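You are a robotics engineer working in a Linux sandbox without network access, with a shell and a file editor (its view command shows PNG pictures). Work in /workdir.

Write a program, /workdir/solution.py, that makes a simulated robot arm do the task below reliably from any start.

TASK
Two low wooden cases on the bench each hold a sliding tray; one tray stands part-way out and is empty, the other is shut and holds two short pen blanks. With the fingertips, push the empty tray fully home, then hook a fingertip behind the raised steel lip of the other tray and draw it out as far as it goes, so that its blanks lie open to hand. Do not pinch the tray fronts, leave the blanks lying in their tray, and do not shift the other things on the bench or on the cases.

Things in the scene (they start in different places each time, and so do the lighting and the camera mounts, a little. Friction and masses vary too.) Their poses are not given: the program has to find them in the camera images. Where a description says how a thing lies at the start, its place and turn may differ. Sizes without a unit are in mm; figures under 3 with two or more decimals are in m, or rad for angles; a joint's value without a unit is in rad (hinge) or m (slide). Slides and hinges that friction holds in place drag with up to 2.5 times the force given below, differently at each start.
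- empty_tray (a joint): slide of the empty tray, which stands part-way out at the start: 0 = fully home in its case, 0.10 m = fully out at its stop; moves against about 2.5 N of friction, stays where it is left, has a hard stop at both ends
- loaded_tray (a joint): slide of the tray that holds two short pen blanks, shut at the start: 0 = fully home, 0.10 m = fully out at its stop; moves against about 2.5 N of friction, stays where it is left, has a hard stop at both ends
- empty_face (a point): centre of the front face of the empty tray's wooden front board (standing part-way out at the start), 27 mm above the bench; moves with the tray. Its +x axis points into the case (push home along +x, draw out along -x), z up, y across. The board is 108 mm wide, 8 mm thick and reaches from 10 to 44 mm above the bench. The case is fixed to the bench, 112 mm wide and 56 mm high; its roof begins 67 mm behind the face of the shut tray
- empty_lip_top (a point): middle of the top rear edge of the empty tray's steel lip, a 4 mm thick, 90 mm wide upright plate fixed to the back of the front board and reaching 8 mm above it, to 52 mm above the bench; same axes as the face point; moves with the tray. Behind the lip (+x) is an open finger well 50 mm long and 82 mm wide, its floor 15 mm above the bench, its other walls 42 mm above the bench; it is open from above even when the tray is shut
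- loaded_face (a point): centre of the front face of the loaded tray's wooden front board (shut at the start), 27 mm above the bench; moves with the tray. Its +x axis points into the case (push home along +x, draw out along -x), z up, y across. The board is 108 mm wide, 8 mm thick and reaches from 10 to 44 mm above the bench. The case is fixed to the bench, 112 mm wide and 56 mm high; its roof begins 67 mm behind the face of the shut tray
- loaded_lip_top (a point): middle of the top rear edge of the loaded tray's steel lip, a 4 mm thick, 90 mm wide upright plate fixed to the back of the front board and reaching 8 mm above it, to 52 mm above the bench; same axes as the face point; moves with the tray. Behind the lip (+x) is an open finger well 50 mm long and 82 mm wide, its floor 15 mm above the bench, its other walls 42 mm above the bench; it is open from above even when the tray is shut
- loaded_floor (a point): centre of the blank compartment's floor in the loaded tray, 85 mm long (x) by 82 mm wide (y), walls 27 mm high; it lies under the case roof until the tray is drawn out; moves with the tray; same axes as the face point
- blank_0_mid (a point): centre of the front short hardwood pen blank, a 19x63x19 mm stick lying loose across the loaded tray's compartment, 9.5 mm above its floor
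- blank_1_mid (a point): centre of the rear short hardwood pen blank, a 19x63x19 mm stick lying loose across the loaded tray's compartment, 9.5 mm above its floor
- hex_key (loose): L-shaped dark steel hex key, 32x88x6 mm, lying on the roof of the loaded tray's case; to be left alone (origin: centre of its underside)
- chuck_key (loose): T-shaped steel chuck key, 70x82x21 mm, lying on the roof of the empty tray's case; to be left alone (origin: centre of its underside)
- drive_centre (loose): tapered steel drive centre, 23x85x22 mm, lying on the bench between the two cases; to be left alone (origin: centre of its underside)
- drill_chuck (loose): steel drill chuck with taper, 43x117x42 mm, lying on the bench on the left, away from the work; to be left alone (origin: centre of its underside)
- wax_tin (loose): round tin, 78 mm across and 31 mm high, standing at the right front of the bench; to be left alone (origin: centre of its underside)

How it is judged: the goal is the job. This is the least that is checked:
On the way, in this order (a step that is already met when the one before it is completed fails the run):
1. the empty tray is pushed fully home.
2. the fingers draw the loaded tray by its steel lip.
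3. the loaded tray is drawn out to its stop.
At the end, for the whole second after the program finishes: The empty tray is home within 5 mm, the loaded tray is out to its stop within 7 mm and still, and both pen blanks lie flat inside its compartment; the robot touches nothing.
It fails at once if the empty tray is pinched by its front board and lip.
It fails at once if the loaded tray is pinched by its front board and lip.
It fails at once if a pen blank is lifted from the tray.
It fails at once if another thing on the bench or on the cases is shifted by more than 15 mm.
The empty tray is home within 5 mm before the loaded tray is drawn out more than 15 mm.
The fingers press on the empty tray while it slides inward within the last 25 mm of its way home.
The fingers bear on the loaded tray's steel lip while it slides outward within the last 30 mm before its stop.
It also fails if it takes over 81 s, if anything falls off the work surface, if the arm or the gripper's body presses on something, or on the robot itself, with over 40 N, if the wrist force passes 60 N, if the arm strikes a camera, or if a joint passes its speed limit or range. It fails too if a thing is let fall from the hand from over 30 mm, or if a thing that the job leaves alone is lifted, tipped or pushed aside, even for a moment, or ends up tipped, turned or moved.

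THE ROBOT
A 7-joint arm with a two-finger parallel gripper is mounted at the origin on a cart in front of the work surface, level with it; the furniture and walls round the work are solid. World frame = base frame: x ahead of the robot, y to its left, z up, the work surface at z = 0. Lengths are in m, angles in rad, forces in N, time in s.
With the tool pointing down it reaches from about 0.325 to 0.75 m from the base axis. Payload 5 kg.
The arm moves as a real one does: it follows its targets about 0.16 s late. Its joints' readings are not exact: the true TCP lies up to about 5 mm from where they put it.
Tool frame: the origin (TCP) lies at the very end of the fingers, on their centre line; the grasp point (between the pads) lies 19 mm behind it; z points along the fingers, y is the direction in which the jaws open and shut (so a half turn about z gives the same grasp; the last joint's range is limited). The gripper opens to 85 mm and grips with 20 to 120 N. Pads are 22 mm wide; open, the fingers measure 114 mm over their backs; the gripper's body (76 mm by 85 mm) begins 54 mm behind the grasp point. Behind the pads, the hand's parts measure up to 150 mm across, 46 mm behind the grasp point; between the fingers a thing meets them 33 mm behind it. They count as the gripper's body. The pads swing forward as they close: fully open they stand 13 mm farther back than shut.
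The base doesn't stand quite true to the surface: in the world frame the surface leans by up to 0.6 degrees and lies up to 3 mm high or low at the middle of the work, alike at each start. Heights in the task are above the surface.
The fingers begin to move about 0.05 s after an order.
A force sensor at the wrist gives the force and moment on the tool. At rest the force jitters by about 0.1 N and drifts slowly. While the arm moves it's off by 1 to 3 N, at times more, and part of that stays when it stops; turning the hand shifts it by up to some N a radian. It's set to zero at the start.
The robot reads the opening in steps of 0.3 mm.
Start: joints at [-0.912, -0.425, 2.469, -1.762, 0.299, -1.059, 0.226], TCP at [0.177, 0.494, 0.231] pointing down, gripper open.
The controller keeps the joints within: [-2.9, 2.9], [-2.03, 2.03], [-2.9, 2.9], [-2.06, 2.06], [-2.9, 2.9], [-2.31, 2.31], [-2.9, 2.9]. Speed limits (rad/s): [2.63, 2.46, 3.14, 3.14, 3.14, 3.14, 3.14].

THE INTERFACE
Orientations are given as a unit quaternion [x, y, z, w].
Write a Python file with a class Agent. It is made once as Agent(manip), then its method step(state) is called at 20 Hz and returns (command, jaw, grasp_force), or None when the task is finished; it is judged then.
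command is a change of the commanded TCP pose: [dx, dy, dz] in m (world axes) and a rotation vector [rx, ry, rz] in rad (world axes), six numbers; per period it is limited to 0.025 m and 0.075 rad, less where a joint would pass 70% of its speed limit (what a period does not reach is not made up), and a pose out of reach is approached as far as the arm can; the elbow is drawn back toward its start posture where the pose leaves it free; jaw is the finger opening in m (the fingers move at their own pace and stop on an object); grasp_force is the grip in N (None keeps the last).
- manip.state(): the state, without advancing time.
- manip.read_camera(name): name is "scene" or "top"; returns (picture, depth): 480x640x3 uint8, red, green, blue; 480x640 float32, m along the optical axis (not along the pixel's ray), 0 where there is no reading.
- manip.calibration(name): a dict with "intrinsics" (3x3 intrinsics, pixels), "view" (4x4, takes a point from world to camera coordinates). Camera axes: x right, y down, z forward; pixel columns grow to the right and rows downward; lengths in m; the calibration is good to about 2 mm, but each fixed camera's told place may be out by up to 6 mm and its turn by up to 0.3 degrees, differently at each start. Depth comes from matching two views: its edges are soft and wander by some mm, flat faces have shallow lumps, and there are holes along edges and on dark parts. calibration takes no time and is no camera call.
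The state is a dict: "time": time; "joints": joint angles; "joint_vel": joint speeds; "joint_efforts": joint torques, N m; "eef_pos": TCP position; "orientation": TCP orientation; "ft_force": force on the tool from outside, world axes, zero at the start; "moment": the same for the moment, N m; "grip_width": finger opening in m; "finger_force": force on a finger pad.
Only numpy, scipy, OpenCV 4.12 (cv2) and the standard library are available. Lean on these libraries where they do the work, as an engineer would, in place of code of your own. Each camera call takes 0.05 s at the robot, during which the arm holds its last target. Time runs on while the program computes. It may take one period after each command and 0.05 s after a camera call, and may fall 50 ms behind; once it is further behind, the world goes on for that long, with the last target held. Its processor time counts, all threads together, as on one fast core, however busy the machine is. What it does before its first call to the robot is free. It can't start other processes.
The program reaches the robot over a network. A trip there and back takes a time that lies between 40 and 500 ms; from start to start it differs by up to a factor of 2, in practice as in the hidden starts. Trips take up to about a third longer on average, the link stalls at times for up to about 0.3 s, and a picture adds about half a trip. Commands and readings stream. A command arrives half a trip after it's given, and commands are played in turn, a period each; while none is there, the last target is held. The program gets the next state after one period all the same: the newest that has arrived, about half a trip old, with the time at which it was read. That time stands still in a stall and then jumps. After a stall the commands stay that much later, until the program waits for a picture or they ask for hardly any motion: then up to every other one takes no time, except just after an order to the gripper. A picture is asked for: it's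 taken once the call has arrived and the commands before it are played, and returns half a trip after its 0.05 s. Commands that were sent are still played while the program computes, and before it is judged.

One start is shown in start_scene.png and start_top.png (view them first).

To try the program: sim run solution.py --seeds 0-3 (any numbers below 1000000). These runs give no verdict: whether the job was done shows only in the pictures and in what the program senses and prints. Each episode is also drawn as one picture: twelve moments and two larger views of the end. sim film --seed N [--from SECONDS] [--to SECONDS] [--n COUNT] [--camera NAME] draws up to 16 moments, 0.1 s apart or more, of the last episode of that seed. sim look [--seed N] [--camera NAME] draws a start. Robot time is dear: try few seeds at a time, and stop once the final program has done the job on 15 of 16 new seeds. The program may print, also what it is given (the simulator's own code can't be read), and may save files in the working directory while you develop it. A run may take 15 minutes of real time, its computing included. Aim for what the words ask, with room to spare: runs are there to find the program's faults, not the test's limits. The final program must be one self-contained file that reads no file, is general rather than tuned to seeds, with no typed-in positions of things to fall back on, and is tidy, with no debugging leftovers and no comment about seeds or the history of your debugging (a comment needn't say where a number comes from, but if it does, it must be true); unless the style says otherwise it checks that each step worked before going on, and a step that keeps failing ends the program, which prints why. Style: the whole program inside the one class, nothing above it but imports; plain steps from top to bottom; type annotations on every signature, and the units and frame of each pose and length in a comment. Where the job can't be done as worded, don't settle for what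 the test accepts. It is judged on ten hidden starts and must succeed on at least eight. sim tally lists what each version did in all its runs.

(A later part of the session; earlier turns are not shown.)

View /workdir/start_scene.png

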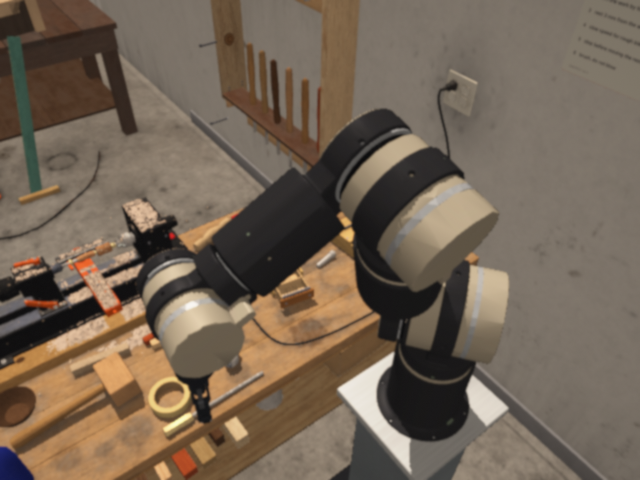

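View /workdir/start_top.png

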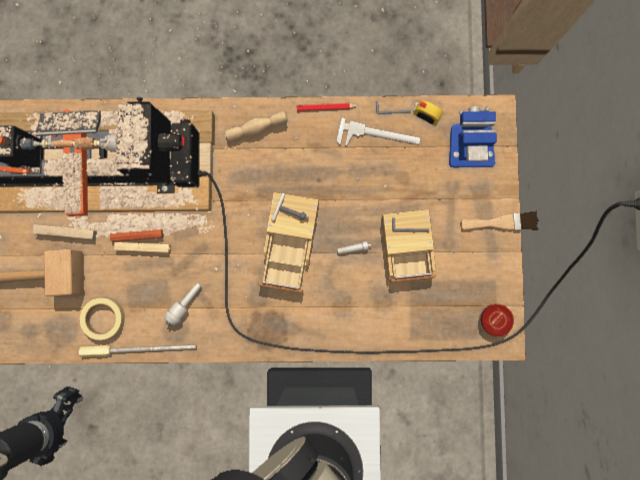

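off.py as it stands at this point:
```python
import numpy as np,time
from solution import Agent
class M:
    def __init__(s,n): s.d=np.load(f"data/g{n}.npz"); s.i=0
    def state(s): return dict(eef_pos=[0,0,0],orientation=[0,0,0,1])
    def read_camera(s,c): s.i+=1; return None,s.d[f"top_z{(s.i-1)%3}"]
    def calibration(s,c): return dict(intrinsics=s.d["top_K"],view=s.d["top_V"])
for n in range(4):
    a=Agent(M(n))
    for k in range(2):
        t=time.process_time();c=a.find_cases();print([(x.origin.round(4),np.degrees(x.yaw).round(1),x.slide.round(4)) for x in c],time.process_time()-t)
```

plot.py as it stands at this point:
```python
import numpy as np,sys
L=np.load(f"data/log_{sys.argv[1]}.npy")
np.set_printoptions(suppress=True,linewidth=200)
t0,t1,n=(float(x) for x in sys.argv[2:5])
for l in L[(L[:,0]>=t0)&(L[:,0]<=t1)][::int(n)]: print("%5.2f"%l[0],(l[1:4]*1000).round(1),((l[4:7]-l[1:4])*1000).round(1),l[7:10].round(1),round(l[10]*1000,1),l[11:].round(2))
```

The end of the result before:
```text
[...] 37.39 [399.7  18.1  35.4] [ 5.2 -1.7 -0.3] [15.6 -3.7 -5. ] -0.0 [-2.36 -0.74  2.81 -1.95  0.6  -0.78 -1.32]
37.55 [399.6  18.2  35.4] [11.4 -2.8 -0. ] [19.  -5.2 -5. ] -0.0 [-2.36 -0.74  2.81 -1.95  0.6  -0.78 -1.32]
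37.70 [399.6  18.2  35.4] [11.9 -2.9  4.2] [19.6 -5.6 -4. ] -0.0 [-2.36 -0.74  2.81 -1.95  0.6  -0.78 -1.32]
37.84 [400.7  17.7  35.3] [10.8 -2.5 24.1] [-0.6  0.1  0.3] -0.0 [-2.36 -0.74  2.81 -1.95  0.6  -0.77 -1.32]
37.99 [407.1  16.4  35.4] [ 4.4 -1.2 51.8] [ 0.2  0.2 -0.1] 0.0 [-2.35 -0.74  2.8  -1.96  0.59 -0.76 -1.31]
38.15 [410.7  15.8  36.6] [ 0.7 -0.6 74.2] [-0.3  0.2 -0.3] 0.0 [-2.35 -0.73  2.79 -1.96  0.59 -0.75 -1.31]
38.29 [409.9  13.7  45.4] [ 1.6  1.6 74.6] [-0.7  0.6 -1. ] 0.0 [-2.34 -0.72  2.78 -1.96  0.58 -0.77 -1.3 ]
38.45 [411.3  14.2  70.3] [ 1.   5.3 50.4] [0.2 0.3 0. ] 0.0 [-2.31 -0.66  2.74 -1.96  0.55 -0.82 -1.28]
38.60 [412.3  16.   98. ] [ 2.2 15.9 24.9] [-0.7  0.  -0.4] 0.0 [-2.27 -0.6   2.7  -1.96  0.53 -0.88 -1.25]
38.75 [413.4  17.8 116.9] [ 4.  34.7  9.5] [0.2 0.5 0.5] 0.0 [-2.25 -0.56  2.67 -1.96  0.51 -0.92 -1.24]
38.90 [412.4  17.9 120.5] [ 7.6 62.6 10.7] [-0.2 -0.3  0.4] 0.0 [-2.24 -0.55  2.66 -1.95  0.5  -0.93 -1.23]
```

```bash
cd /workdir; for s in $(seq 10 33); do sim look --seed $s --camera top; done | tail -3; ls pics
```

```text
picture: /workdir/pics/look_22.png
picture: /workdir/pics/look_23.png
picture: /workdir/pics/look_24.png
film_5_0.png
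film_6_0.png
film_7_0.png
look_1.png
look_10.png
look_11.png
look_12.png
look_13.png
look_14.png
look_15.png
look_16.png
look_17.png
look_18.png
look_19.png
look_2.png
look_20.png
look_21.png
look_22.png
look_23.png
look_24.png
look_3.png
look_4.png
look_5.png
look_6.png
look_7.png
look_8.png
look_9.png
```

```bash
cd /workdir; python3 -c "
import cv2,numpy as np
I=[cv2.imread(f'pics/look_{i}.png') for i in range(1,25)];print(I[0].shape)
I=[a[140:380,210:540] for a in I]
cv2.imwrite('a.png',np.vstack([np.hstack(I[i:i+6]) for i in range(0,24,6)]))"
```

View /workdir/a.png

```text
(480, 640, 3)
```

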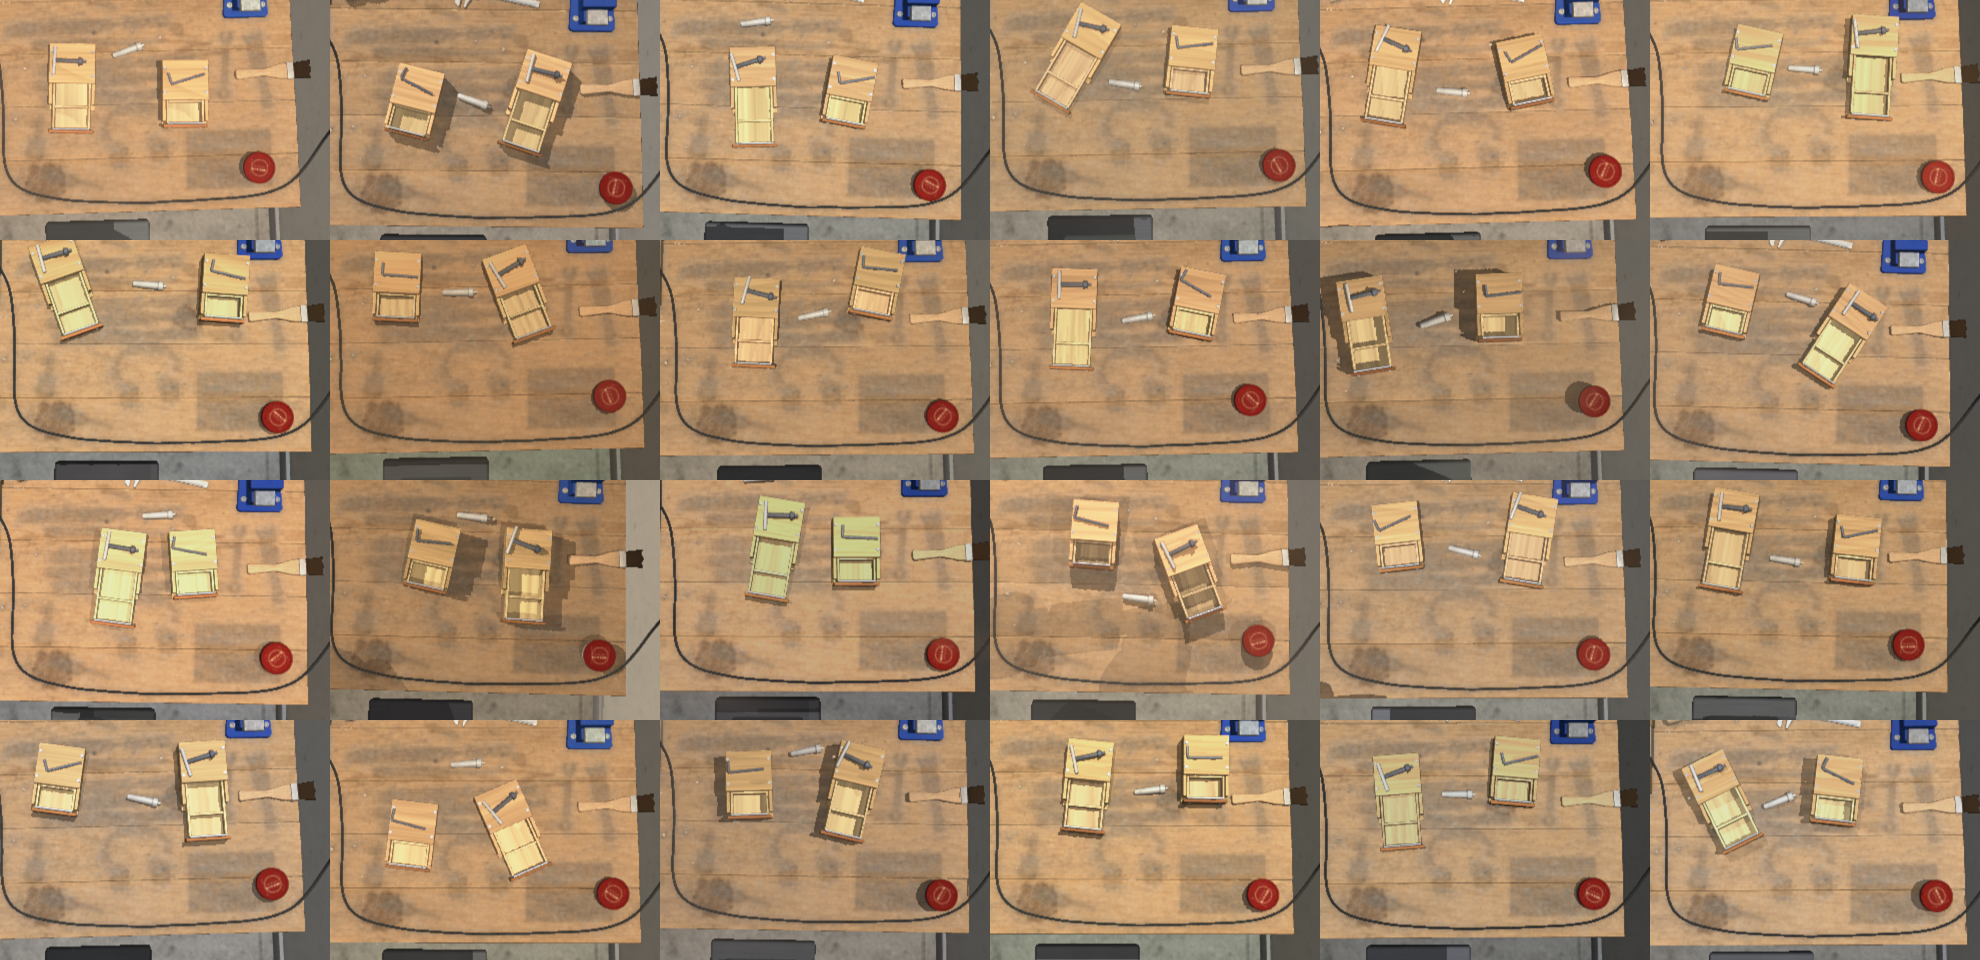

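```bash
cd /workdir; cat > solution.py <<'E'
from typing import Any, Generator, NamedTuple, Optional

import cv2
import numpy as np
from scipy.optimize import least_squares
from scipy.spatial.transform import Rotation, Slerp
from scipy.special import ndtr


class Agent:
    """Push the empty tray home, then draw the loaded tray out by its lip.

    The jaws stay shut, so the two fingertips act as one and cannot pinch.
    Lengths are in m, angles in rad, forces in N and times in s.
    World frame: the robot's base. Case frame: origin on the bench under the face of the
    shut tray, x into the case, y across, z up.
    """

    Motion = Generator[np.ndarray, None, Any]  # yields one TCP pose change (m, rad, world) a period

    class Failure(Exception):
        """A step did not work."""

    class Case(NamedTuple):
        origin: np.ndarray  # m, world: origin of the case frame
        yaw: float  # rad, about world z: heading of the case's x axis
        slide: float  # m, along the case's -x: how far the tray stands out

        def axis(self) -> np.ndarray:
            """The case's x axis as a unit vector in the world frame."""
            return np.array([np.cos(self.yaw), np.sin(self.yaw), 0.0])

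        def point(self, x: float, z: float) -> np.ndarray:
            """The point (x, 0, z) of the case frame (m) in the world frame (m)."""
            return self.origin + x * self.axis() + [0.0, 0.0, z]

    PERIOD = 0.05  # s
    TRIES = 3  # attempts at a step before giving up
    GRIP = 60.0  # N, holds the jaws shut

    HAND_LENGTH = 0.373  # m, tool z: from the wrist's centre to the TCP
    FINGER = 0.0145  # m, tool y: from the TCP to the back of a shut finger
    WRIST_RADIUS = 0.495  # m, world, from the base axis: much nearer, joint 4 meets its limit and the elbow drops

    TRAVEL = 0.100  # m, case x: from home to the outer stop
    LIP_BACK = 0.012  # m, case x: rear side of the lip, behind the tray's face
    WELL_SPOTS = (0.038, 0.045, 0.031)  # m, case x, behind the tray's face: where to try entering the well
    RUN_UP = 0.045  # m, case x: from the TCP to the tray's face before a push
    BACK_OFF = 0.012  # m, case x: retreat that frees the finger from a tray
    PUSH_HEIGHT = 0.029  # m, case z of the TCP: on the front board
    HOOK_HEIGHT = 0.035  # m, case z of the TCP: between the well's floor and the lip's top
    HOVER_HEIGHT = 0.066  # m, case z of the TCP: just above the lip and the roof
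    CLEAR_HEIGHT = 0.120  # m, case z of the TCP: above the things on the roofs
    STOP_EARLY = 0.015  # m, case x: creeping begins this far before a stop is expected
    STOP_LATE = 0.025  # m, case x: and is given up this far beyond
    SEEN_ERROR = 0.008  # m, case x: allowance for a slide measured in the depth picture

    SLIDE_SPEED = 0.030  # m/s
    LOWER_SPEED = 0.015  # m/s, over the open bench
    CREEP_SPEED = 0.0035  # m/s, where something hard may be met: the arm is stiff and the readings come late
    TOUCH_FORCE = 5.0  # N, means a collision on the way down
    STOP_FORCE = 11.0  # N, more than a tray's friction and the sensor's error together
    JAM_FORCE = 16.0  # N, also allows for the knock of meeting a tray at sliding speed

    def __init__(self, manip: Any) -> None:
        self.manip = manip
        self.state = manip.state()
        self.target = np.array(self.state["eef_pos"])  # m, world: commanded TCP position
        self.turn = Rotation.from_quat(self.state["orientation"])  # world: commanded TCP orientation
        self.start = (self.target.copy(), self.turn)  # m, world: TCP pose that leaves the view free
        self.job = self.run()

    def step(self, state: dict) -> Optional[tuple[np.ndarray, float, float]]:
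        """The next TCP pose change (m, rad, world), jaw opening (m) and grip (N), or None at the end."""
        self.state = state
        try:
            return next(self.job), 0.0, self.GRIP
        except StopIteration:
            print("Done: the empty tray is home and the loaded tray is out at its stop.")
        except self.Failure as why:
            print(f"Stopped: {why}.")
        return None

    # The job

    def run(self) -> Motion:
        # 1. Find both cases; the tray that stands out is the empty one.
        loaded, empty = self.find_cases()

        # 2. Push the empty tray home and see that it is.
        for _ in range(self.TRIES):
            offset = yield from self.push_home(empty)  # m, world
            yield from self.move(*self.start)
            empty = self.look_again(empty)
            if offset is not None and empty.slide < self.SEEN_ERROR:
                break
        else:
            raise self.Failure(f"the empty tray was not both felt and seen home ({empty.slide * 1000:.0f} mm out)")

        # 3. Draw the loaded tray out and see that it is. The push's offset corrects the camera's error.
        for _ in range(self.TRIES):
            felt = yield from self.draw_out(loaded._replace(origin=loaded.origin + offset))
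            yield from self.move(*self.start)
            loaded = self.look_again(loaded)
            if felt and loaded.slide > self.TRAVEL - self.SEEN_ERROR:
                break
        else:
            raise self.Failure(f"the loaded tray was not both felt and seen at its stop ({loaded.slide * 1000:.0f} mm out)")

    def push_home(self, case: Case) -> Motion:
        """Push on the front board until the tray stops, and rise clear.

        Returns where the stop was felt less where it was seen (m, world), or None if it was not felt.
        """
        if not (yield from self.lower(case, -case.slide - self.RUN_UP, self.PUSH_HEIGHT, self.LOWER_SPEED)):
            raise self.Failure("something is in the way in front of the empty tray")
        stop = case.point(-self.FINGER, self.PUSH_HEIGHT)  # m, world: TCP with the tray home
        beyond = yield from self.slide_to_stop(case, stop, case.axis())  # m, case x
        return None if beyond is None else beyond * case.axis()

    def draw_out(self, case: Case) -> Motion:
        """Hook behind the lip, pull until the tray stops, and rise clear. Returns whether the stop was felt."""
        for spot in self.WELL_SPOTS:
            if (yield from self.lower(case, spot - case.slide, self.HOOK_HEIGHT, self.CREEP_SPEED)):
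                break
        else:
            raise self.Failure("the fingers do not get into the well behind the lip")
        stop = case.point(self.LIP_BACK + self.FINGER - self.TRAVEL, self.HOOK_HEIGHT)  # m, world: TCP with the tray out
        return (yield from self.slide_to_stop(case, stop, -case.axis())) is not None

    # Moving

    def lower(self, case: Case, x: float, z: float, speed: float) -> Motion:
        """Bring the TCP straight down to (x, 0, z) (m, case frame), the last part at speed (m/s).

        Returns whether the way was free; if it was not, rises clear again.
        """
        above = case.point(x, self.CLEAR_HEIGHT)  # m, world
        turn = self.hand_turn(case, above)  # world
        yield from self.glide(above, turn)
        yield from self.move(case.point(x, self.HOVER_HEIGHT), turn)
        if self.state["grip_width"] > 0.003:
            raise self.Failure("the jaws did not shut")
        rest = yield from self.resting_force()  # N, world
        if (yield from self.feel(case, case.point(x, z), speed, rest, self.TOUCH_FORCE)):
            print("The fingers met something on the way down.")
            yield from self.glide(above, turn)
            return False
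        return True

    def slide_to_stop(self, case: Case, stop: np.ndarray, way: np.ndarray) -> Motion:
        """Drive the case's tray along the unit vector way (world) to its stop, let go of it and rise clear.

        stop is the TCP position expected there (m, world).
        Returns how far beyond it the stop was felt (m, along way), or None if it was not felt.
        """
        rest = yield from self.resting_force()  # N, world
        felt = yield from self.feel(case, stop - self.STOP_EARLY * way, self.SLIDE_SPEED, rest, self.JAM_FORCE)
        if not felt:
            felt = yield from self.feel(case, stop + self.STOP_LATE * way, self.CREEP_SPEED, rest, self.STOP_FORCE)
        reached = np.array(self.state["eef_pos"])  # m, world
        free = reached - self.BACK_OFF * way  # m, world
        yield from self.glide(free, self.hand_turn(case, free))
        yield from self.glide(np.append(free[:2], self.CLEAR_HEIGHT), self.turn)
        return (reached - stop) @ way if felt else None

    def hand_turn(self, case: Case, position: np.ndarray) -> Rotation:
        """The TCP orientation (world) for working on a case with the TCP at position (m, world).

        Tool y runs along the case, so that the back of one finger meets the tray. The fingers point
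        down; near the base the hand leans toward the case just enough to keep the wrist far enough out.
        """
        along = position @ case.axis()  # m, case x: from the base axis to the TCP
        across_squared = position[:2] @ position[:2] - along**2  # m^2, case y: likewise
        shift = np.sqrt(max(self.WRIST_RADIUS**2 - across_squared, 0.0)) - along  # m, case x: TCP to wrist
        lean = np.arcsin(np.clip(shift / self.HAND_LENGTH, 0.0, 0.6))  # rad, about case y
        # For a case turned far to the left, the other finger leads, which keeps the last joint in its range.
        spin = np.pi if case.yaw - np.arctan2(case.origin[1], case.origin[0]) > 0.6 else 0.0  # rad, about tool z
        return Rotation.from_euler("zxz", [spin, np.pi + lean, case.yaw + np.pi / 2])

    def feel(self, case: Case, goal: np.ndarray, speed: float, rest: np.ndarray, limit: float) -> Motion:
        """Move the TCP straight to goal (m, world) at speed (m/s), with the hand turned for the case.

        Returns True as soon as the force against the motion, less rest (N, world), passes limit (N),
        and False on arriving without that.
        """
        distance = np.linalg.norm(goal - self.target)  # m, world
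        way = (goal - self.target) / distance  # unit vector, world
        lead = 0.0005 + 0.75 * speed  # m, along way: the target waits rather than run further ahead of the readings
        deadline = self.state["time"] + 4.0 + 2.0 * distance / speed  # s
        while self.state["time"] < deadline:
            if (rest - self.state["ft_force"]) @ way > limit:
                return True
            left = (goal - self.target) @ way  # m, along way
            ahead = (self.target - self.state["eef_pos"]) @ way  # m, along way
            if left < 1e-6 and ahead < 0.002:
                return False
            position = self.target + max(0.0, min(speed * self.PERIOD, left, lead - ahead)) * way  # m, world
            yield self.command(position, self.hand_turn(case, position))
        raise self.Failure("the arm does not follow its target")

    def move(self, goal: np.ndarray, turn: Rotation) -> Motion:
        """Move the TCP through free space to goal (m, world) and turn (world), and see that it arrives."""
        for _ in range(self.TRIES):
            yield from self.glide(goal, turn)
            deadline = self.state["time"] + 2.5  # s
            while self.state["time"] < deadline:
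                yield self.command(goal, turn)
                actual = Rotation.from_quat(self.state["orientation"])  # world
                if np.linalg.norm(goal - self.state["eef_pos"]) < 0.002 and (turn * actual.inv()).magnitude() < 0.02:
                    return
            # The controller drops what it cannot reach in a period: go on from where the arm is.
            self.target, self.turn = np.array(self.state["eef_pos"]), actual
        raise self.Failure(f"the arm cannot reach {np.round(goal, 3)}")

    def glide(self, goal: np.ndarray, turn: Rotation) -> Motion:
        """Carry the target smoothly to goal (m, world) and turn (world), the wrist arcing round the base."""
        hand = np.array([0.0, 0.0, self.HAND_LENGTH])  # m, tool frame: from the wrist to the TCP
        wrists = np.array([self.target - self.turn.apply(hand), goal - turn.apply(hand)])  # m, world
        x, y, z = wrists.T  # m, world
        begin, end = np.column_stack([np.hypot(x, y), np.arctan2(y, x), z])  # world: radius m, bearing rad, height m
        turns = Slerp([0.0, 1.0], Rotation.concatenate([self.turn, turn]))  # world
        angle = (turn * self.turn.inv()).magnitude()  # rad
        duration = 0.5 + max(np.linalg.norm(wrists[1] - wrists[0]) / 0.27, angle / 0.7)  # s
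        phases = np.linspace(0.0, np.pi, int(duration / self.PERIOD) + 1)[1:]
        for share in (1.0 - np.cos(phases)) / 2.0:
            radius, bearing, height = begin + share * (end - begin)
            wrist = np.array([radius * np.cos(bearing), radius * np.sin(bearing), height])  # m, world
            yield self.command(wrist + turns(share).apply(hand), turns(share))

    def resting_force(self) -> Motion:
        """Hold still for a moment. Returns the wrist force (N, world)."""
        for _ in range(6):
            yield self.command(self.target, self.turn)
        return np.array(self.state["ft_force"])

    def command(self, position: np.ndarray, turn: Rotation) -> np.ndarray:
        """The pose change (m, rad, world) that takes the target to position (m, world) and turn (world)."""
        change = np.concatenate([position - self.target, (turn * self.turn.inv()).as_rotvec()])
        self.target, self.turn = position, turn
        return change

    # Seeing

    def find_cases(self) -> list[Case]:
        """Find the two cases. Returns the one with the shut tray first."""
        for _ in range(self.TRIES):
            cloud = self.read_cloud()  # m, world
            fits = [self.fit_case(cloud, guess) for guess in self.match_cases(cloud)]
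            cases = sorted((case for case in fits if case is not None), key=lambda case: case.slide)
            if len(cases) == 2 and cases[0].slide < self.SEEN_ERROR < cases[1].slide:
                return cases
        raise self.Failure("the top camera does not show one shut and one open tray")

    def look_again(self, case: Case) -> Case:
        """Measure a known case and its tray's slide anew."""
        for _ in range(self.TRIES):
            seen = self.fit_case(self.read_cloud(), case)
            if seen is not None:
                return seen
        raise self.Failure("the top camera no longer shows the case")

    def read_cloud(self) -> np.ndarray:
        """The top camera's depth readings as N x 3 points (m, world), with the bench at z = 0."""
        _, depth = self.manip.read_camera("top")  # m, camera z
        calibration = self.manip.calibration("top")
        view = np.asarray(calibration["view"])  # world to camera
        rows, columns = np.nonzero(depth > 0)
        rays = np.column_stack([columns, rows, np.ones_like(rows)]) @ np.linalg.inv(calibration["intrinsics"]).T
        cloud = (rays * depth[rows, columns, None] - view[:3, 3]) @ view[:3, :3]  # m, world
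        cloud[:, 2] -= np.median(cloud[np.abs(cloud[:, 2]) < 0.020, 2])
        return cloud

    def match_cases(self, cloud: np.ndarray) -> list[Case]:
        """Rough poses of the two best matches for a case that opens toward the robot in the cloud (m, world)."""
        cell, half = 0.005, 36  # m, world: side of a map cell; cells from a template's middle to its edge
        edges = [np.arange(0.1, 1.0, cell), np.arange(-0.8, 0.8, cell)]  # m, world x and y
        counts = np.histogram2d(cloud[:, 0], cloud[:, 1], edges)[0]
        sums = np.histogram2d(cloud[:, 0], cloud[:, 1], edges, weights=np.clip(cloud[:, 2], -0.02, 0.08))[0]
        heights = (sums / np.maximum(counts, 1)).astype(np.float32)  # m, world z

        grid = cell * np.dstack(np.mgrid[-half : half + 1, -half : half + 1])  # m, world axes, from the case's origin
        yaws = np.radians(np.arange(-72, 73, 6))  # rad, about world z
        costs = []
        for yaw in yaws:
            x, y = self.in_case_frame(grid, np.zeros(3), yaw)  # m, case frame
            template = self.case_height(x, y, self.TRAVEL).astype(np.float32)  # m, case z
            fixed_part = ((x > 0.015) & (x < 0.178) & (np.abs(y) < 0.070)).astype(np.float32)
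            costs.append(cv2.matchTemplate(heights, template, cv2.TM_SQDIFF, mask=fixed_part) / fixed_part.sum())
        costs = np.array(costs)

        guesses = []
        for _ in range(2):
            k, i, j = np.unravel_index(np.argmin(costs), costs.shape)
            origin = np.array([edges[0][i + half] + cell / 2, edges[1][j + half] + cell / 2, 0.0])  # m, world
            guesses.append(self.Case(origin, yaws[k], 0.0))
            costs[:, max(i - 20, 0) : i + 21, max(j - 20, 0) : j + 21] = np.inf
        return guesses

    def fit_case(self, cloud: np.ndarray, guess: Case) -> Optional[Case]:
        """Fit the case's shape to the cloud (m, world) around the guess. Returns None if it does not match."""
        x, y = self.in_case_frame(cloud, guess.origin, guess.yaw)  # m, case frame
        points = cloud[(x > -0.125) & (x < 0.182) & (np.abs(y) < 0.072)]  # m, world
        if len(points) < 1000:
            return None

        def misfit(pose: np.ndarray) -> np.ndarray:
            """Height errors (m) for a pose: world x, y, z (m), yaw (rad) and slide (m)."""
            x, y = self.in_case_frame(points, pose[:3], pose[3])  # m, case frame
            return pose[2] + self.case_height(x, y, pose[4]) - points[:, 2]

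        poses = [np.array([*guess.origin, guess.yaw, slide]) for slide in np.linspace(0.0, self.TRAVEL, 15)]
        first = min(poses, key=lambda pose: np.abs(misfit(pose)).mean())
        fit = least_squares(misfit, first, loss="soft_l1", f_scale=0.005, x_scale=[1, 1, 1, 10, 1], max_nfev=20)
        if np.abs(fit.fun).mean() > 0.007 or not -0.010 < fit.x[4] < self.TRAVEL + 0.010:
            return None
        return self.Case(np.append(fit.x[:2], 0.0), fit.x[3], fit.x[4])

    @staticmethod
    def in_case_frame(points: np.ndarray, origin: np.ndarray, yaw: float) -> tuple[np.ndarray, np.ndarray]:
        """Case x and y (m) of points (m, world), for a case at origin (m, world) and yaw (rad)."""
        dx, dy = points[..., 0] - origin[0], points[..., 1] - origin[1]  # m, world axes
        return dx * np.cos(yaw) + dy * np.sin(yaw), dy * np.cos(yaw) - dx * np.sin(yaw)

    @staticmethod
    def case_height(x: np.ndarray, y: np.ndarray, slide: float) -> np.ndarray:
        """Height (m, case z) at (x, y) (m, case frame) of a case with its tray out by slide (m).

        The edges are blurred, as the depth camera sees them.
        """

        def band(value: np.ndarray, low: float, high: float) -> np.ndarray:
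            """1 between low and high (m) and 0 outside, with soft edges."""
            return ndtr((value - low) / 0.004) - ndtr((value - high) / 0.004)

        behind_face, side = x + slide, np.abs(y)  # m, case x and y
        roof = 0.056 * band(x, 0.067, 0.166) * band(y, -0.056, 0.056)
        case_walls = 0.048 * band(x, 0.008, 0.067) * band(side, 0.047, 0.056)
        board = 0.044 * band(behind_face, 0.0, 0.008) * band(y, -0.054, 0.054)
        lip = 0.052 * band(behind_face, 0.008, 0.012) * band(y, -0.045, 0.045)
        tray = band(x, 0.012 - slide, 0.067) * (0.015 * band(y, -0.041, 0.041) + 0.042 * band(side, 0.041, 0.046))
        divider = 0.027 * band(behind_face, 0.062, 0.066) * band(y, -0.041, 0.041)
        return roof + case_walls + board + lip + tray + divider
E
cat > wrap.txt <<'E'

_Base=Agent
_ls=least_squares
def least_squares(*a,**k):
    r=_ls(*a,**k); print("  misfit %.1f"%(np.abs(r.fun).mean()*1000),end=""); return r
class Agent(_Base):
    def __init__(s,m):
        import time
        super().__init__(m); s.log=[]; s.tag=str(time.time_ns())[-9:-3]; print("log",s.tag)
    def step(s,st):
        r=super().step(st)
        s.log.append([st["time"],*st["eef_pos"],*s.target,*st["ft_force"],st["grip_width"],*st["joints"]])
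        if r is None or len(s.log)%100==0: np.save(f"data/log_{s.tag}.npy",np.array(s.log))
        if r is None: q=np.array(s.log)[:,11:]; print("  q",q.min(0).round(2),q.max(0).round(2))
        return r
    def fit_case(s,c,g):
        r=super().fit_case(c,g)
        print(" t%.1f fit"%s.state["time"],None if r is None else (r.origin.round(4).tolist(),round(float(np.degrees(r.yaw)),1),round(float(r.slide*1000),1))); return r
    def slide_to_stop(s,c,stop,way):
        n=len(s.log); p0=s.target
        r=yield from super().slide_to_stop(c,stop,way)
        L=np.array(s.log[n:]); f=(L[3,7:10]-L[:,7:10])@way; i=np.argmax(f>2); d=(L[:,1:4]-p0)@way; j=np.argmax(f)
        print("  t%.1f stop past expected %s mm; gap before contact %.1f, slid %.1f, median f %.1f, max before stop %.1f, peak %.1f"%(s.state["time"],None if r is None else round(r*1000,1),d[i]*1000,(d[j]-d[i])*1000,np.median(f[i:j]),f[:j][d[:j]<d[j]-.004].max(),f[j])); return r
E
OMP_NUM_THREADS=1 python3 off.py && cat solution.py wrap.txt > dev.py && for s in 16 25 29 13; do sim run dev.py --seeds $s; done
```

```text
[(array([ 0.5294, -0.2755,  0.    ]), np.float64(12.0), np.float64(-0.0009)), (array([0.5611, 0.0523, 0.    ]), np.float64(-30.2), np.float64(0.0535))] 0.40624967600000006
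[(array([ 0.5304, -0.2748,  0.    ]), np.float64(10.8), np.float64(0.0002)), (array([0.561 , 0.0524, 0.    ]), np.float64(-30.3), np.float64(0.0539))] 0.383745177
[(array([ 0.4805, -0.0024,  0.    ]), np.float64(-13.6), np.float64(0.0008)), (array([ 0.4898, -0.2553,  0.    ]), np.float64(-12.9), np.float64(0.0836))] 0.40178843399999997
[(array([ 0.4803, -0.0024,  0.    ]), np.float64(-13.6), np.float64(0.0006)), (array([ 0.4887, -0.2549,  0.    ]), np.float64(-12.1), np.float64(0.0824))] 0.4382931190000001
[(array([ 0.5268, -0.287 ,  0.    ]), np.float64(2.4), np.float64(0.0021)), (array([0.4998, 0.0456, 0.    ]), np.float64(-12.3), np.float64(0.0569))] 0.3555794859999999
[(array([ 0.5277, -0.2858,  0.    ]), np.float64(2.3), np.float64(0.0018)), (array([0.4994, 0.0473, 0.    ]), np.float64(-12.5), np.float64(0.0567))] 0.36658852100000017
[(array([0.5017, 0.1129, 0.    ]), np.float64(-12.3), np.float64(0.0028)), (array([ 0.5072, -0.1792,  0.    ]), np.float64(-8.3), np.float64(0.0773))] 0.38606696799999973
[(array([0.5003, 0.1114, 0.    ]), np.float64(-11.8), np.float64(0.0013)), (array([ 0.5075, -0.1781,  0.    ]), np.float64(-9.2), np.float64(0.0757))] 0.392968191
seed 16: ran (55.29 s, 0.81 s of it while the program computed)
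  peaks (forces smoothed over 0.04 s; joint_speed as a share of its limit): {'wrist_N': 31.9, 'joint_speed': 0.33}
  printed:
    log 635532
      misfit 4.3 t0.0 fit ([0.6271, 0.0668, 0.0], 19.6, 81.0)
      misfit 4.6 t0.0 fit ([0.5789, -0.3059, 0.0], -4.0, 2.2)
      t19.1 stop past expected 1.5 mm; gap before contact 34.9, slid 78.3, median f 4.6, max before stop 5.8, peak 23.4
      misfit 3.9 t22.4 fit ([0.6264, 0.0652, 0.0], 20.5, 1.1)
      t48.8 stop past expected 1.8 mm; gap before contact 12.2, slid 99.1, median f 3.9, max before stop 4.8, peak 22.1
      misfit 6.4 t53.0 fit ([0.5806, -0.306, 0.0], -4.1, 102.8)
    Done: the empty tray is home and the loaded tray is out at its stop.
      q [-2.9  -1.24  2.02 -1.94  0.23 -1.2  -2.34] [-0.8  -0.43  2.83 -1.12  0.95 -0.54  0.23]
seed 16 drawn, picture: /workdir/pics/film_8_16.png
1 run
seed 25: ran (56.01 s, 0.72 s of it while the program computed)
  peaks (forces smoothed over 0.04 s; joint_speed as a share of its limit): {'wrist_N': 29.52, 'joint_speed': 0.31}
  printed:
    log 926199
      misfit 3.9 t0.0 fit ([0.5599, -0.0218, 0.0], -2.9, 1.5)
      misfit 4.5 t0.0 fit ([0.4988, -0.2872, 0.0], 22.1, 55.7)
      t20.6 stop past expected 4.8 mm; gap before contact 36.9, slid 54.3, median f 5.2, max before stop 5.7, peak 18.5
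      misfit 4.0 t24.9 fit ([0.4985, -0.2868, 0.0], 21.5, 0.1)
      t50.3 stop past expected 2.0 mm; gap before contact 12.1, slid 100.3, median f 3.8, max before stop 4.5, peak 22.3
      misfit 4.8 t53.6 fit ([0.5617, -0.0222, 0.0], -3.9, 102.4)
    Done: the empty tray is home and the loaded tray is out at its stop.
      q [-2.89 -1.03  2.19 -1.98  0.21 -1.1  -1.48] [-0.81 -0.38  2.78 -1.56  0.92 -0.53  0.42]
seed 25 drawn, picture: /workdir/pics/film_9_25.png
1 run
seed 29: ran (55.0 s, 0.79 s of it while the program computed)
  peaks (forces smoothed over 0.04 s; joint_speed as a share of its limit): {'wrist_N': 23.38, 'joint_speed': 0.32}
  printed:
    log 547768
      misfit 3.7 t0.0 fit ([0.4367, 0.0559, 0.0], -7.1, -0.2)
      misfit 4.1 t0.0 fit ([0.4843, -0.2253, 0.0], 23.0, 61.0)
      t19.6 stop past expected 0.6 mm; gap before contact 34.9, slid 57.4, median f 3.0, max before stop 3.8, peak 20.8
      misfit 4.0 t24.0 fit ([0.4842, -0.2258, 0.0], 24.3, 1.1)
      t49.6 stop past expected 3.5 mm; gap before contact 11.8, slid 103.6, median f 4.6, max before stop 5.4, peak 22.7
      misfit 4.6 t52.7 fit ([0.4383, 0.0544, 0.0], -7.0, 104.3)
    Done: the empty tray is home and the loaded tray is out at its stop.
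      q [-2.74 -0.92  2.27 -1.99  0.15 -1.07 -1.34] [-0.84 -0.36  2.83 -1.75  0.86 -0.58  0.65]
seed 29 drawn, picture: /workdir/pics/film_10_29.png
1 run
seed 13: ran (53.39 s, 0.78 s of it while the program computed)
  peaks (forces smoothed over 0.04 s; joint_speed as a share of its limit): {'wrist_N': 28.73, 'joint_speed': 0.34}
  printed:
    log 879896
      misfit 4.3 t0.0 fit ([0.6003, 0.058, 0.0], -30.5, 87.7)
      misfit 4.1 t0.0 fit ([0.5379, -0.2315, 0.0], -8.3, -0.8)
      t17.4 stop past expected -1.5 mm; gap before contact 33.2, slid 83.8, median f 4.7, max before stop 5.2, peak 25.4
      misfit 3.9 t20.6 fit ([0.5999, 0.0558, 0.0], -29.6, 3.1)
      t47.5 stop past expected 5.4 mm; gap before contact 19.4, slid 98.5, median f 2.8, max before stop 3.4, peak 18.3
      misfit 5.4 t51.3 fit ([0.5403, -0.2328, 0.0], -8.1, 103.2)
    Done: the empty tray is home and the loaded tray is out at its stop.
      q [-2.86 -0.93  2.2  -1.96  0.3  -1.1  -1.79] [-0.82 -0.43  2.77 -1.47  0.53 -0.53  0.23]
seed 13 drawn, picture: /workdir/pics/film_11_13.png
1 run
```

View /workdir/pics/film_10_29.png

View /workdir/pics/film_8_16.png

```bash
cd /workdir; sim tally; sim film --seed 29 --from 44 --to 50.5 --n 4 --camera scene; python3 plot.py 879896 24 48 10
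```

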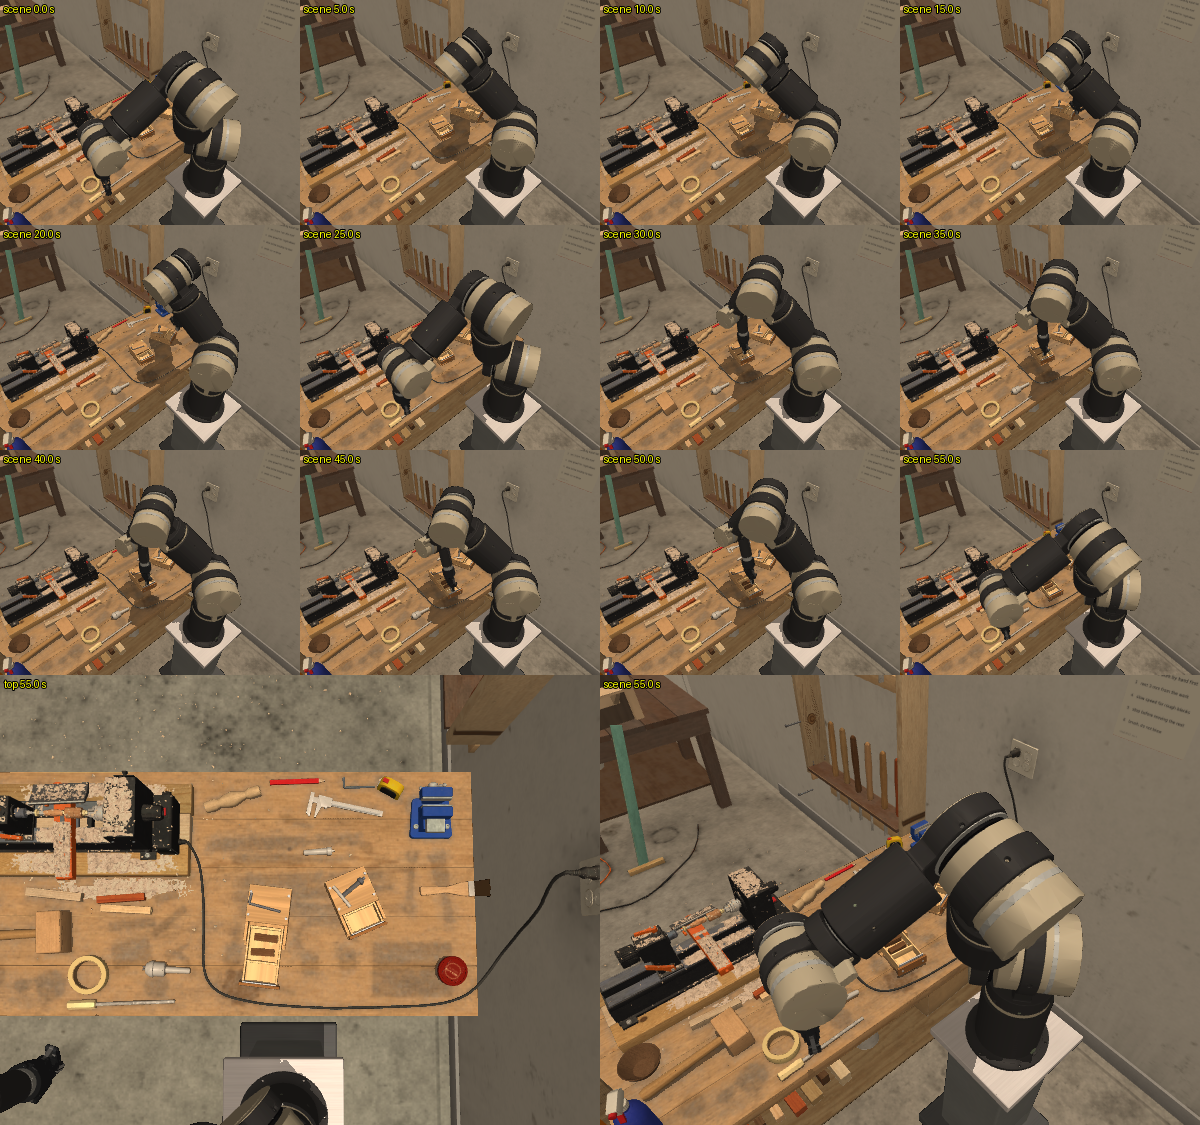

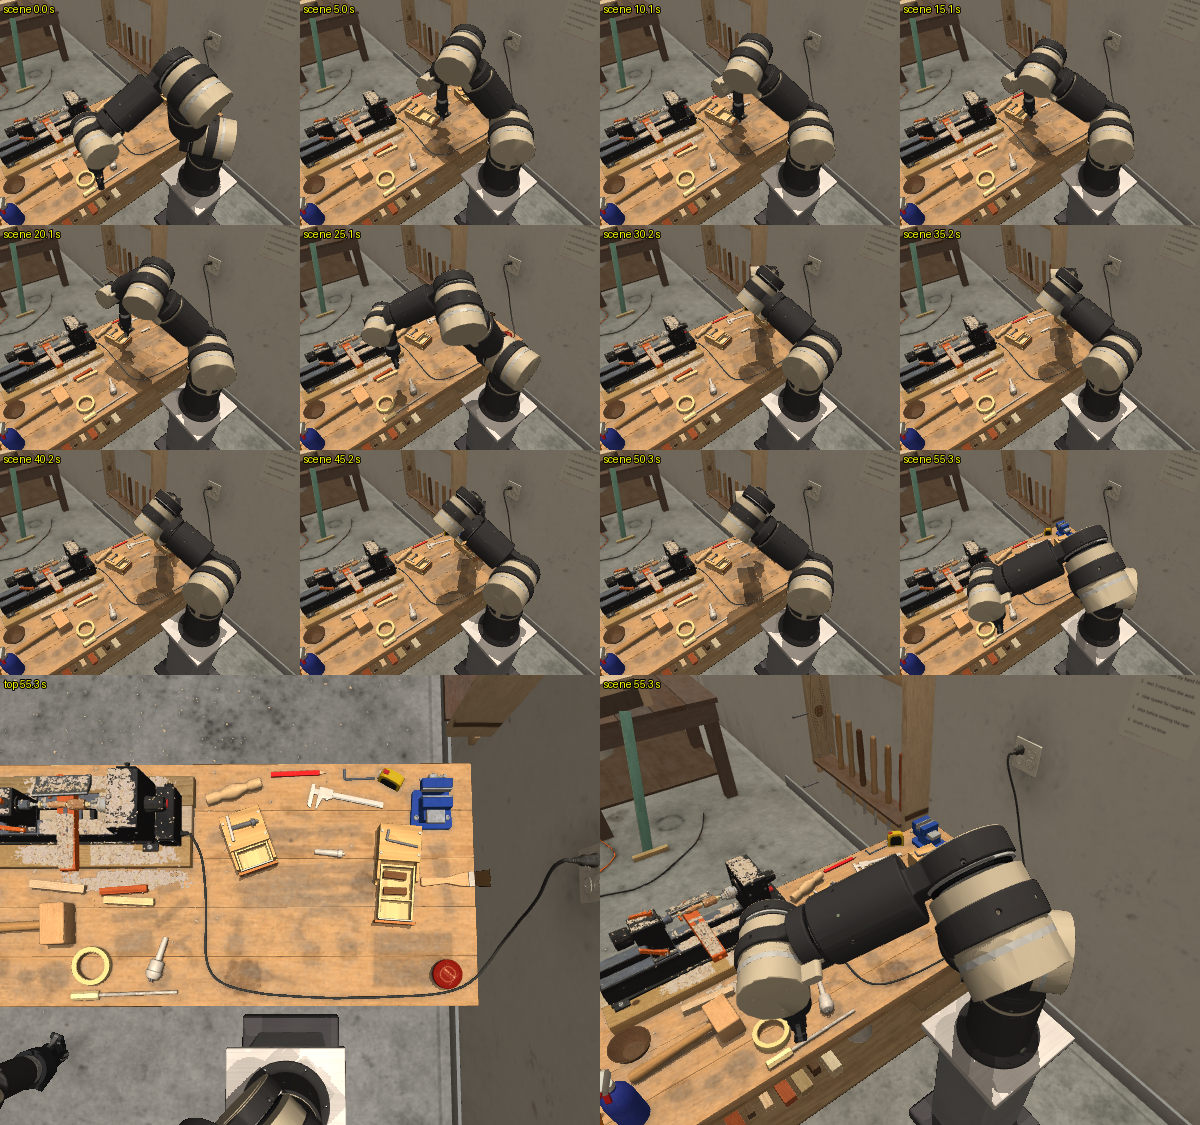

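```text
version 1, grab.py: 4 runs, on seeds 0-3; peak wrist force 0 N, highest fall 0 mm, largest shift of a thing to be left alone 0 mm
version 2, dev.py: 1 runs, on seeds 0; peak wrist force 106 N, highest fall 0 mm, largest shift of a thing to be left alone 0 mm
version 3, arc.py: 1 runs, on seeds 0; peak wrist force 3 N, highest fall 0 mm, largest shift of a thing to be left alone 0 mm
version 4, dev.py: 1 runs, on seeds 0; peak wrist force 29 N, highest fall 0 mm, largest shift of a thing to be left alone 0 mm
version 5, dev.py: 4 runs, on seeds 13,16,25,29; peak wrist force 32 N, highest fall 0 mm, largest shift of a thing to be left alone 0 mm
The program as it stands hasn't run.
picture: /workdir/pics/part_0_29.png
24.04 [565.2 143.3 163.8] [  34.2 -250.9  -29.2] [ 0.8  0.3 -0.7] 0.0 [-2.12 -0.64  2.68 -1.6   0.33 -0.98 -0.89]
24.54 [600.5 -42.4 141.8] [ -19.1 -171.6  -19.2] [-0.  -0.1 -0.2] 0.0 [-2.5  -0.71  2.73 -1.54  0.32 -0.97 -1.25]
25.04 [ 588.2 -181.1  126.1] [-13.1 -55.3 -12.9] [-0.1 -0.   0.3] 0.0 [-2.76 -0.76  2.75 -1.49  0.32 -0.96 -1.5 ]
25.53 [ 575.4 -234.8  119.9] [ -0.4  -1.5 -53.9] [ 0.  -0.9 -0. ] 0.0 [-2.84 -0.78  2.73 -1.47  0.35 -0.96 -1.63]
26.04 [ 574.2 -236.2   77.8] [  0.9  -0.1 -11.8] [ 0.2 -0.3 -1. ] 0.0 [-2.85 -0.85  2.74 -1.49  0.39 -0.88 -1.66]
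26.54 [ 575.9 -236.1   67.7] [-0.9 -0.3 -1.7] [ 0.4  0.  -0. ] 0.0 [-2.86 -0.87  2.74 -1.49  0.4  -0.86 -1.67]
27.03 [ 575.1 -236.3   66. ] [-0.1 -0.1 -1.8] [-0.   0.2  0.1] 0.0 [-2.85 -0.87  2.74 -1.49  0.41 -0.86 -1.68]
27.54 [ 575.1 -236.3   64.7] [-0.  -0.  -2.2] [ 0.2 -0.1  0.1] 0.0 [-2.85 -0.88  2.74 -1.49  0.41 -0.86 -1.68]
28.04 [ 575.1 -236.3   62.9] [-0.1 -0.1 -2.2] [0.1 0.2 0.1] 0.0 [-2.85 -0.88  2.74 -1.49  0.41 -0.85 -1.68]
28.52 [ 575.1 -236.3   61.3] [-0.1 -0.  -2.3] [0.1 0.  0.2] 0.0 [-2.85 -0.88  2.74 -1.49  0.41 -0.85 -1.68]
29.03 [ 575.2 -236.2   59.6] [-0.2 -0.1 -2.3] [ 0.2 -0.2  0.3] 0.0 [-2.85 -0.89  2.74 -1.49  0.41 -0.85 -1.68]
29.54 [ 575.1 -236.3   57.7] [-0.  -0.  -2.2] [ 0.2 -0.2 -0.1] 0.0 [-2.85 -0.89  2.74 -1.49  0.42 -0.84 -1.68]
30.04 [ 575.1 -236.3   55.9] [-0.  -0.  -2.2] [ 0.1 -0.1  0.1] 0.0 [-2.86 -0.89  2.74 -1.5   0.42 -0.84 -1.68]
30.54 [ 575.1 -236.3   54.2] [-0.  -0.  -2.2] [ 0.1 -0.1 -0.1] 0.0 [-2.86 -0.89  2.74 -1.5   0.42 -0.84 -1.69]
31.03 [ 575.1 -236.3   52.5] [-0.  -0.  -2.2] [ 0.2 -0.   0.2] 0.0 [-2.86 -0.9   2.75 -1.5   0.42 -0.83 -1.69]
31.55 [ 575.1 -236.3   50.6] [-0.  -0.1 -2.1] [ 0.2 -0.  -0.1] 0.0 [-2.86 -0.9   2.75 -1.5   0.42 -0.83 -1.69]
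32.04 [ 575.1 -236.3   48.9] [-0.  -0.  -2.2] [ 0.4 -0.2  0. ] 0.0 [-2.86 -0.9   2.75 -1.5   0.42 -0.83 -1.69]
32.55 [ 575.1 -236.3   47.1] [-0.  -0.  -2.1] [ 0.5 -0.   0.2] 0.0 [-2.86 -0.91  2.75 -1.5   0.42 -0.82 -1.69]
33.04 [ 575.1 -236.3   45.4] [-0.  -0.  -2.2] [ 0.3 -0.1  0.2] 0.0 [-2.86 -0.91  2.75 -1.5   0.43 -0.82 -1.69]
33.52 [ 575.1 -236.3   43.7] [-0.  -0.1 -2.2] [0.3 0.  0. ] 0.0 [-2.86 -0.91  2.75 -1.5   0.43 -0.82 -1.69]
34.04 [ 575.1 -236.3   41.9] [-0.  -0.1 -2.2] [ 0.2 -0.   0.2] 0.0 [-2.86 -0.92  2.75 -1.5   0.43 -0.82 -1.69]
34.55 [ 575.1 -236.3   40.1] [-0.  -0.  -2.1] [0.1 0.1 0.1] 0.0 [-2.86 -0.92  2.75 -1.5   0.43 -0.81 -1.69]
35.05 [ 575.1 -236.3   38.4] [-0.  -0.  -2.1] [0.2 0.  0.1] 0.0 [-2.86 -0.92  2.75 -1.5   0.43 -0.81 -1.7 ]
35.53 [ 575.1 -236.3   36.7] [-0.  -0.  -1.7] [-0.1  0.   0.1] 0.0 [-2.86 -0.92  2.75 -1.5   0.43 -0.81 -1.7 ]
36.05 [ 575.  -236.3   35.1] [-8.9  1.3 -0.1] [ 0.2 -0.1  0. ] 0.0 [-2.86 -0.93  2.75 -1.5   0.44 -0.8  -1.7 ]
36.53 [ 565.8 -235.2   35.5] [-14.5   2.3  -0.5] [ 0.6 -0.1 -0.4] 0.0 [-2.85 -0.91  2.75 -1.54  0.44 -0.78 -1.7 ]
37.04 [ 551.3 -232.9   35.2] [-14.8   2.2  -0.2] [ 2.5 -1.6 -1.7] -0.0 [-2.84 -0.89  2.75 -1.59  0.44 -0.75 -1.71]
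37.54 [ 536.3 -230.7   35.2] [-14.7   2.2  -0.2] [ 2.8 -2.8 -0.1] -0.0 [-2.83 -0.86  2.76 -1.65  0.45 -0.72 -1.72]
38.02 [ 521.9 -228.5   35.2] [-15.2   2.2  -0.2] [ 2.6 -3.4 -0. ] -0.0 [-2.82 -0.84  2.76 -1.71  0.46 -0.69 -1.73]
38.55 [ 506.4 -226.2   35.2] [-14.4   2.1  -0.2] [ 2.7 -3.2 -0. ] -0.0 [-2.81 -0.81  2.76 -1.76  0.46 -0.65 -1.74]
39.05 [ 491.5 -224.1   35.2] [-12.8   1.8  -0.2] [ 2.9 -3.2 -0.3] -0.0 [-2.8  -0.79  2.76 -1.82  0.47 -0.62 -1.75]
39.52 [ 479.5 -221.9   35.5] [-1.  -0.3 -0.5] [ 2.4 -2.3 -1.4] -0.0 [-2.79 -0.77  2.76 -1.86  0.48 -0.6  -1.76]
40.05 [ 478.5 -221.8   35. ] [-1.6 -0.2  0. ] [3.  1.7 1.5] -0.0 [-2.79 -0.77  2.76 -1.86  0.48 -0.6  -1.76]
40.53 [ 476.7 -221.9   35.1] [-1.6  0.2 -0.1] [ 2.8  0.6 -2.1] -0.0 [-2.79 -0.77  2.76 -1.87  0.49 -0.59 -1.76]
41.05 [ 475.  -221.7   35.2] [-1.6  0.3 -0.2] [ 2.9 -0.8 -2.4] -0.0 [-2.78 -0.77  2.76 -1.88  0.49 -0.59 -1.77]
41.52 [ 473.4 -221.5   35.2] [-1.8  0.3 -0.2] [ 2.7 -1.6 -2.2] -0.0 [-2.78 -0.77  2.75 -1.88  0.49 -0.59 -1.77]
42.04 [ 471.7 -221.2   35.2] [-1.8  0.3 -0.2] [ 2.7 -2.2 -1.5] -0.0 [-2.78 -0.76  2.75 -1.89  0.49 -0.59 -1.77]
42.55 [ 470.  -220.9   35.2] [-1.8  0.2 -0.2] [ 2.6 -2.6 -0.9] -0.0 [-2.78 -0.76  2.75 -1.89  0.5  -0.58 -1.77]
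43.02 [ 468.3 -220.7   35.2] [-1.9  0.2 -0.2] [ 2.7 -2.8 -0.5] -0.0 [-2.78 -0.76  2.75 -1.9   0.5  -0.58 -1.78]
43.54 [ 466.5 -220.4   35.2] [-1.8  0.2 -0.2] [ 2.6 -3.1 -0.3] -0.0 [-2.78 -0.76  2.75 -1.91  0.5  -0.58 -1.78]
44.01 [ 464.9 -220.1   35.2] [-2.   0.2 -0.2] [ 2.4 -3.  -0.3] -0.0 [-2.77 -0.76  2.75 -1.91  0.5  -0.57 -1.78]
44.54 [ 463.1 -219.9   35.2] [-1.8  0.2 -0.2] [ 2.6 -3.3 -0.3] -0.0 [-2.77 -0.75  2.75 -1.92  0.5  -0.57 -1.78]
45.03 [ 461.4 -219.6   35.2] [-1.9  0.2 -0.2] [ 2.6 -3.  -0.3] -0.0 [-2.77 -0.75  2.75 -1.92  0.51 -0.57 -1.79]
45.54 [ 459.6 -219.4   35.2] [-1.8  0.2 -0.2] [ 2.6 -3.3 -0.2] -0.0 [-2.77 -0.75  2.75 -1.93  0.51 -0.56 -1.79]
46.04 [ 458.6 -219.3   35.2] [-2.6  0.4 -0.2] [ 7.5 -5.4 -3.8] -0.0 [-2.77 -0.75  2.75 -1.93  0.51 -0.56 -1.79]
46.54 [ 458.4 -219.2   35.4] [ 9.5 -1.4 -0.2] [ 16.6  -8.6 -12.3] -0.0 [-2.77 -0.74  2.75 -1.94  0.51 -0.55 -1.79]
47.04 [ 467.1 -219.8   35.2] [ 3.3 -1.2 34.2] [ 0.1 -0.6 -0.3] 0.0 [-2.77 -0.76  2.75 -1.9   0.51 -0.58 -1.79]
47.53 [ 470.  -221.7   66.4] [ 0.6  1.1 53.6] [ 0.3  0.3 -0.1] 0.0 [-2.74 -0.71  2.7  -1.89  0.48 -0.65 -1.77]
```

```bash
cd /workdir; sed -i 's/WELL_SPOTS = (0.038, 0.045, 0.031)/WELL_SPOTS = (0.037, 0.030, 0.044)/; s/np.abs(fit.fun).mean() > 0.007/np.abs(fit.fun).mean() > 0.009/' solution.py
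cat solution.py wrap.txt > dev.py; echo "    WELL_SPOTS=(0.014,0.058,0.037)" >> dev.py; sim run dev.py --seeds 22
```

```text
seed 22: stopped at 35.13 s: the force at the wrist passed 60 N (35.13 s, 0.62 s of it while the program computed)
  peaks (forces smoothed over 0.04 s; joint_speed as a share of its limit): {'wrist_N': 60.46, 'joint_speed': 0.34}
  printed:
    log 796089
      misfit 3.8 t0.0 fit ([0.5186, -0.042, 0.0], -6.7, 72.2)
      misfit 3.8 t0.0 fit ([0.5186, -0.2413, 0.0], 5.5, -0.3)
      t19.4 stop past expected 0.1 mm; gap before contact 31.1, slid 71.9, median f 3.6, max before stop 4.1, peak 23.5
      misfit 3.9 t22.9 fit ([0.5172, -0.044, 0.0], -5.9, 1.9)
    The fingers met something on the way down.
seed 22 drawn, picture: /workdir/pics/film_12_22.png
1 run
```

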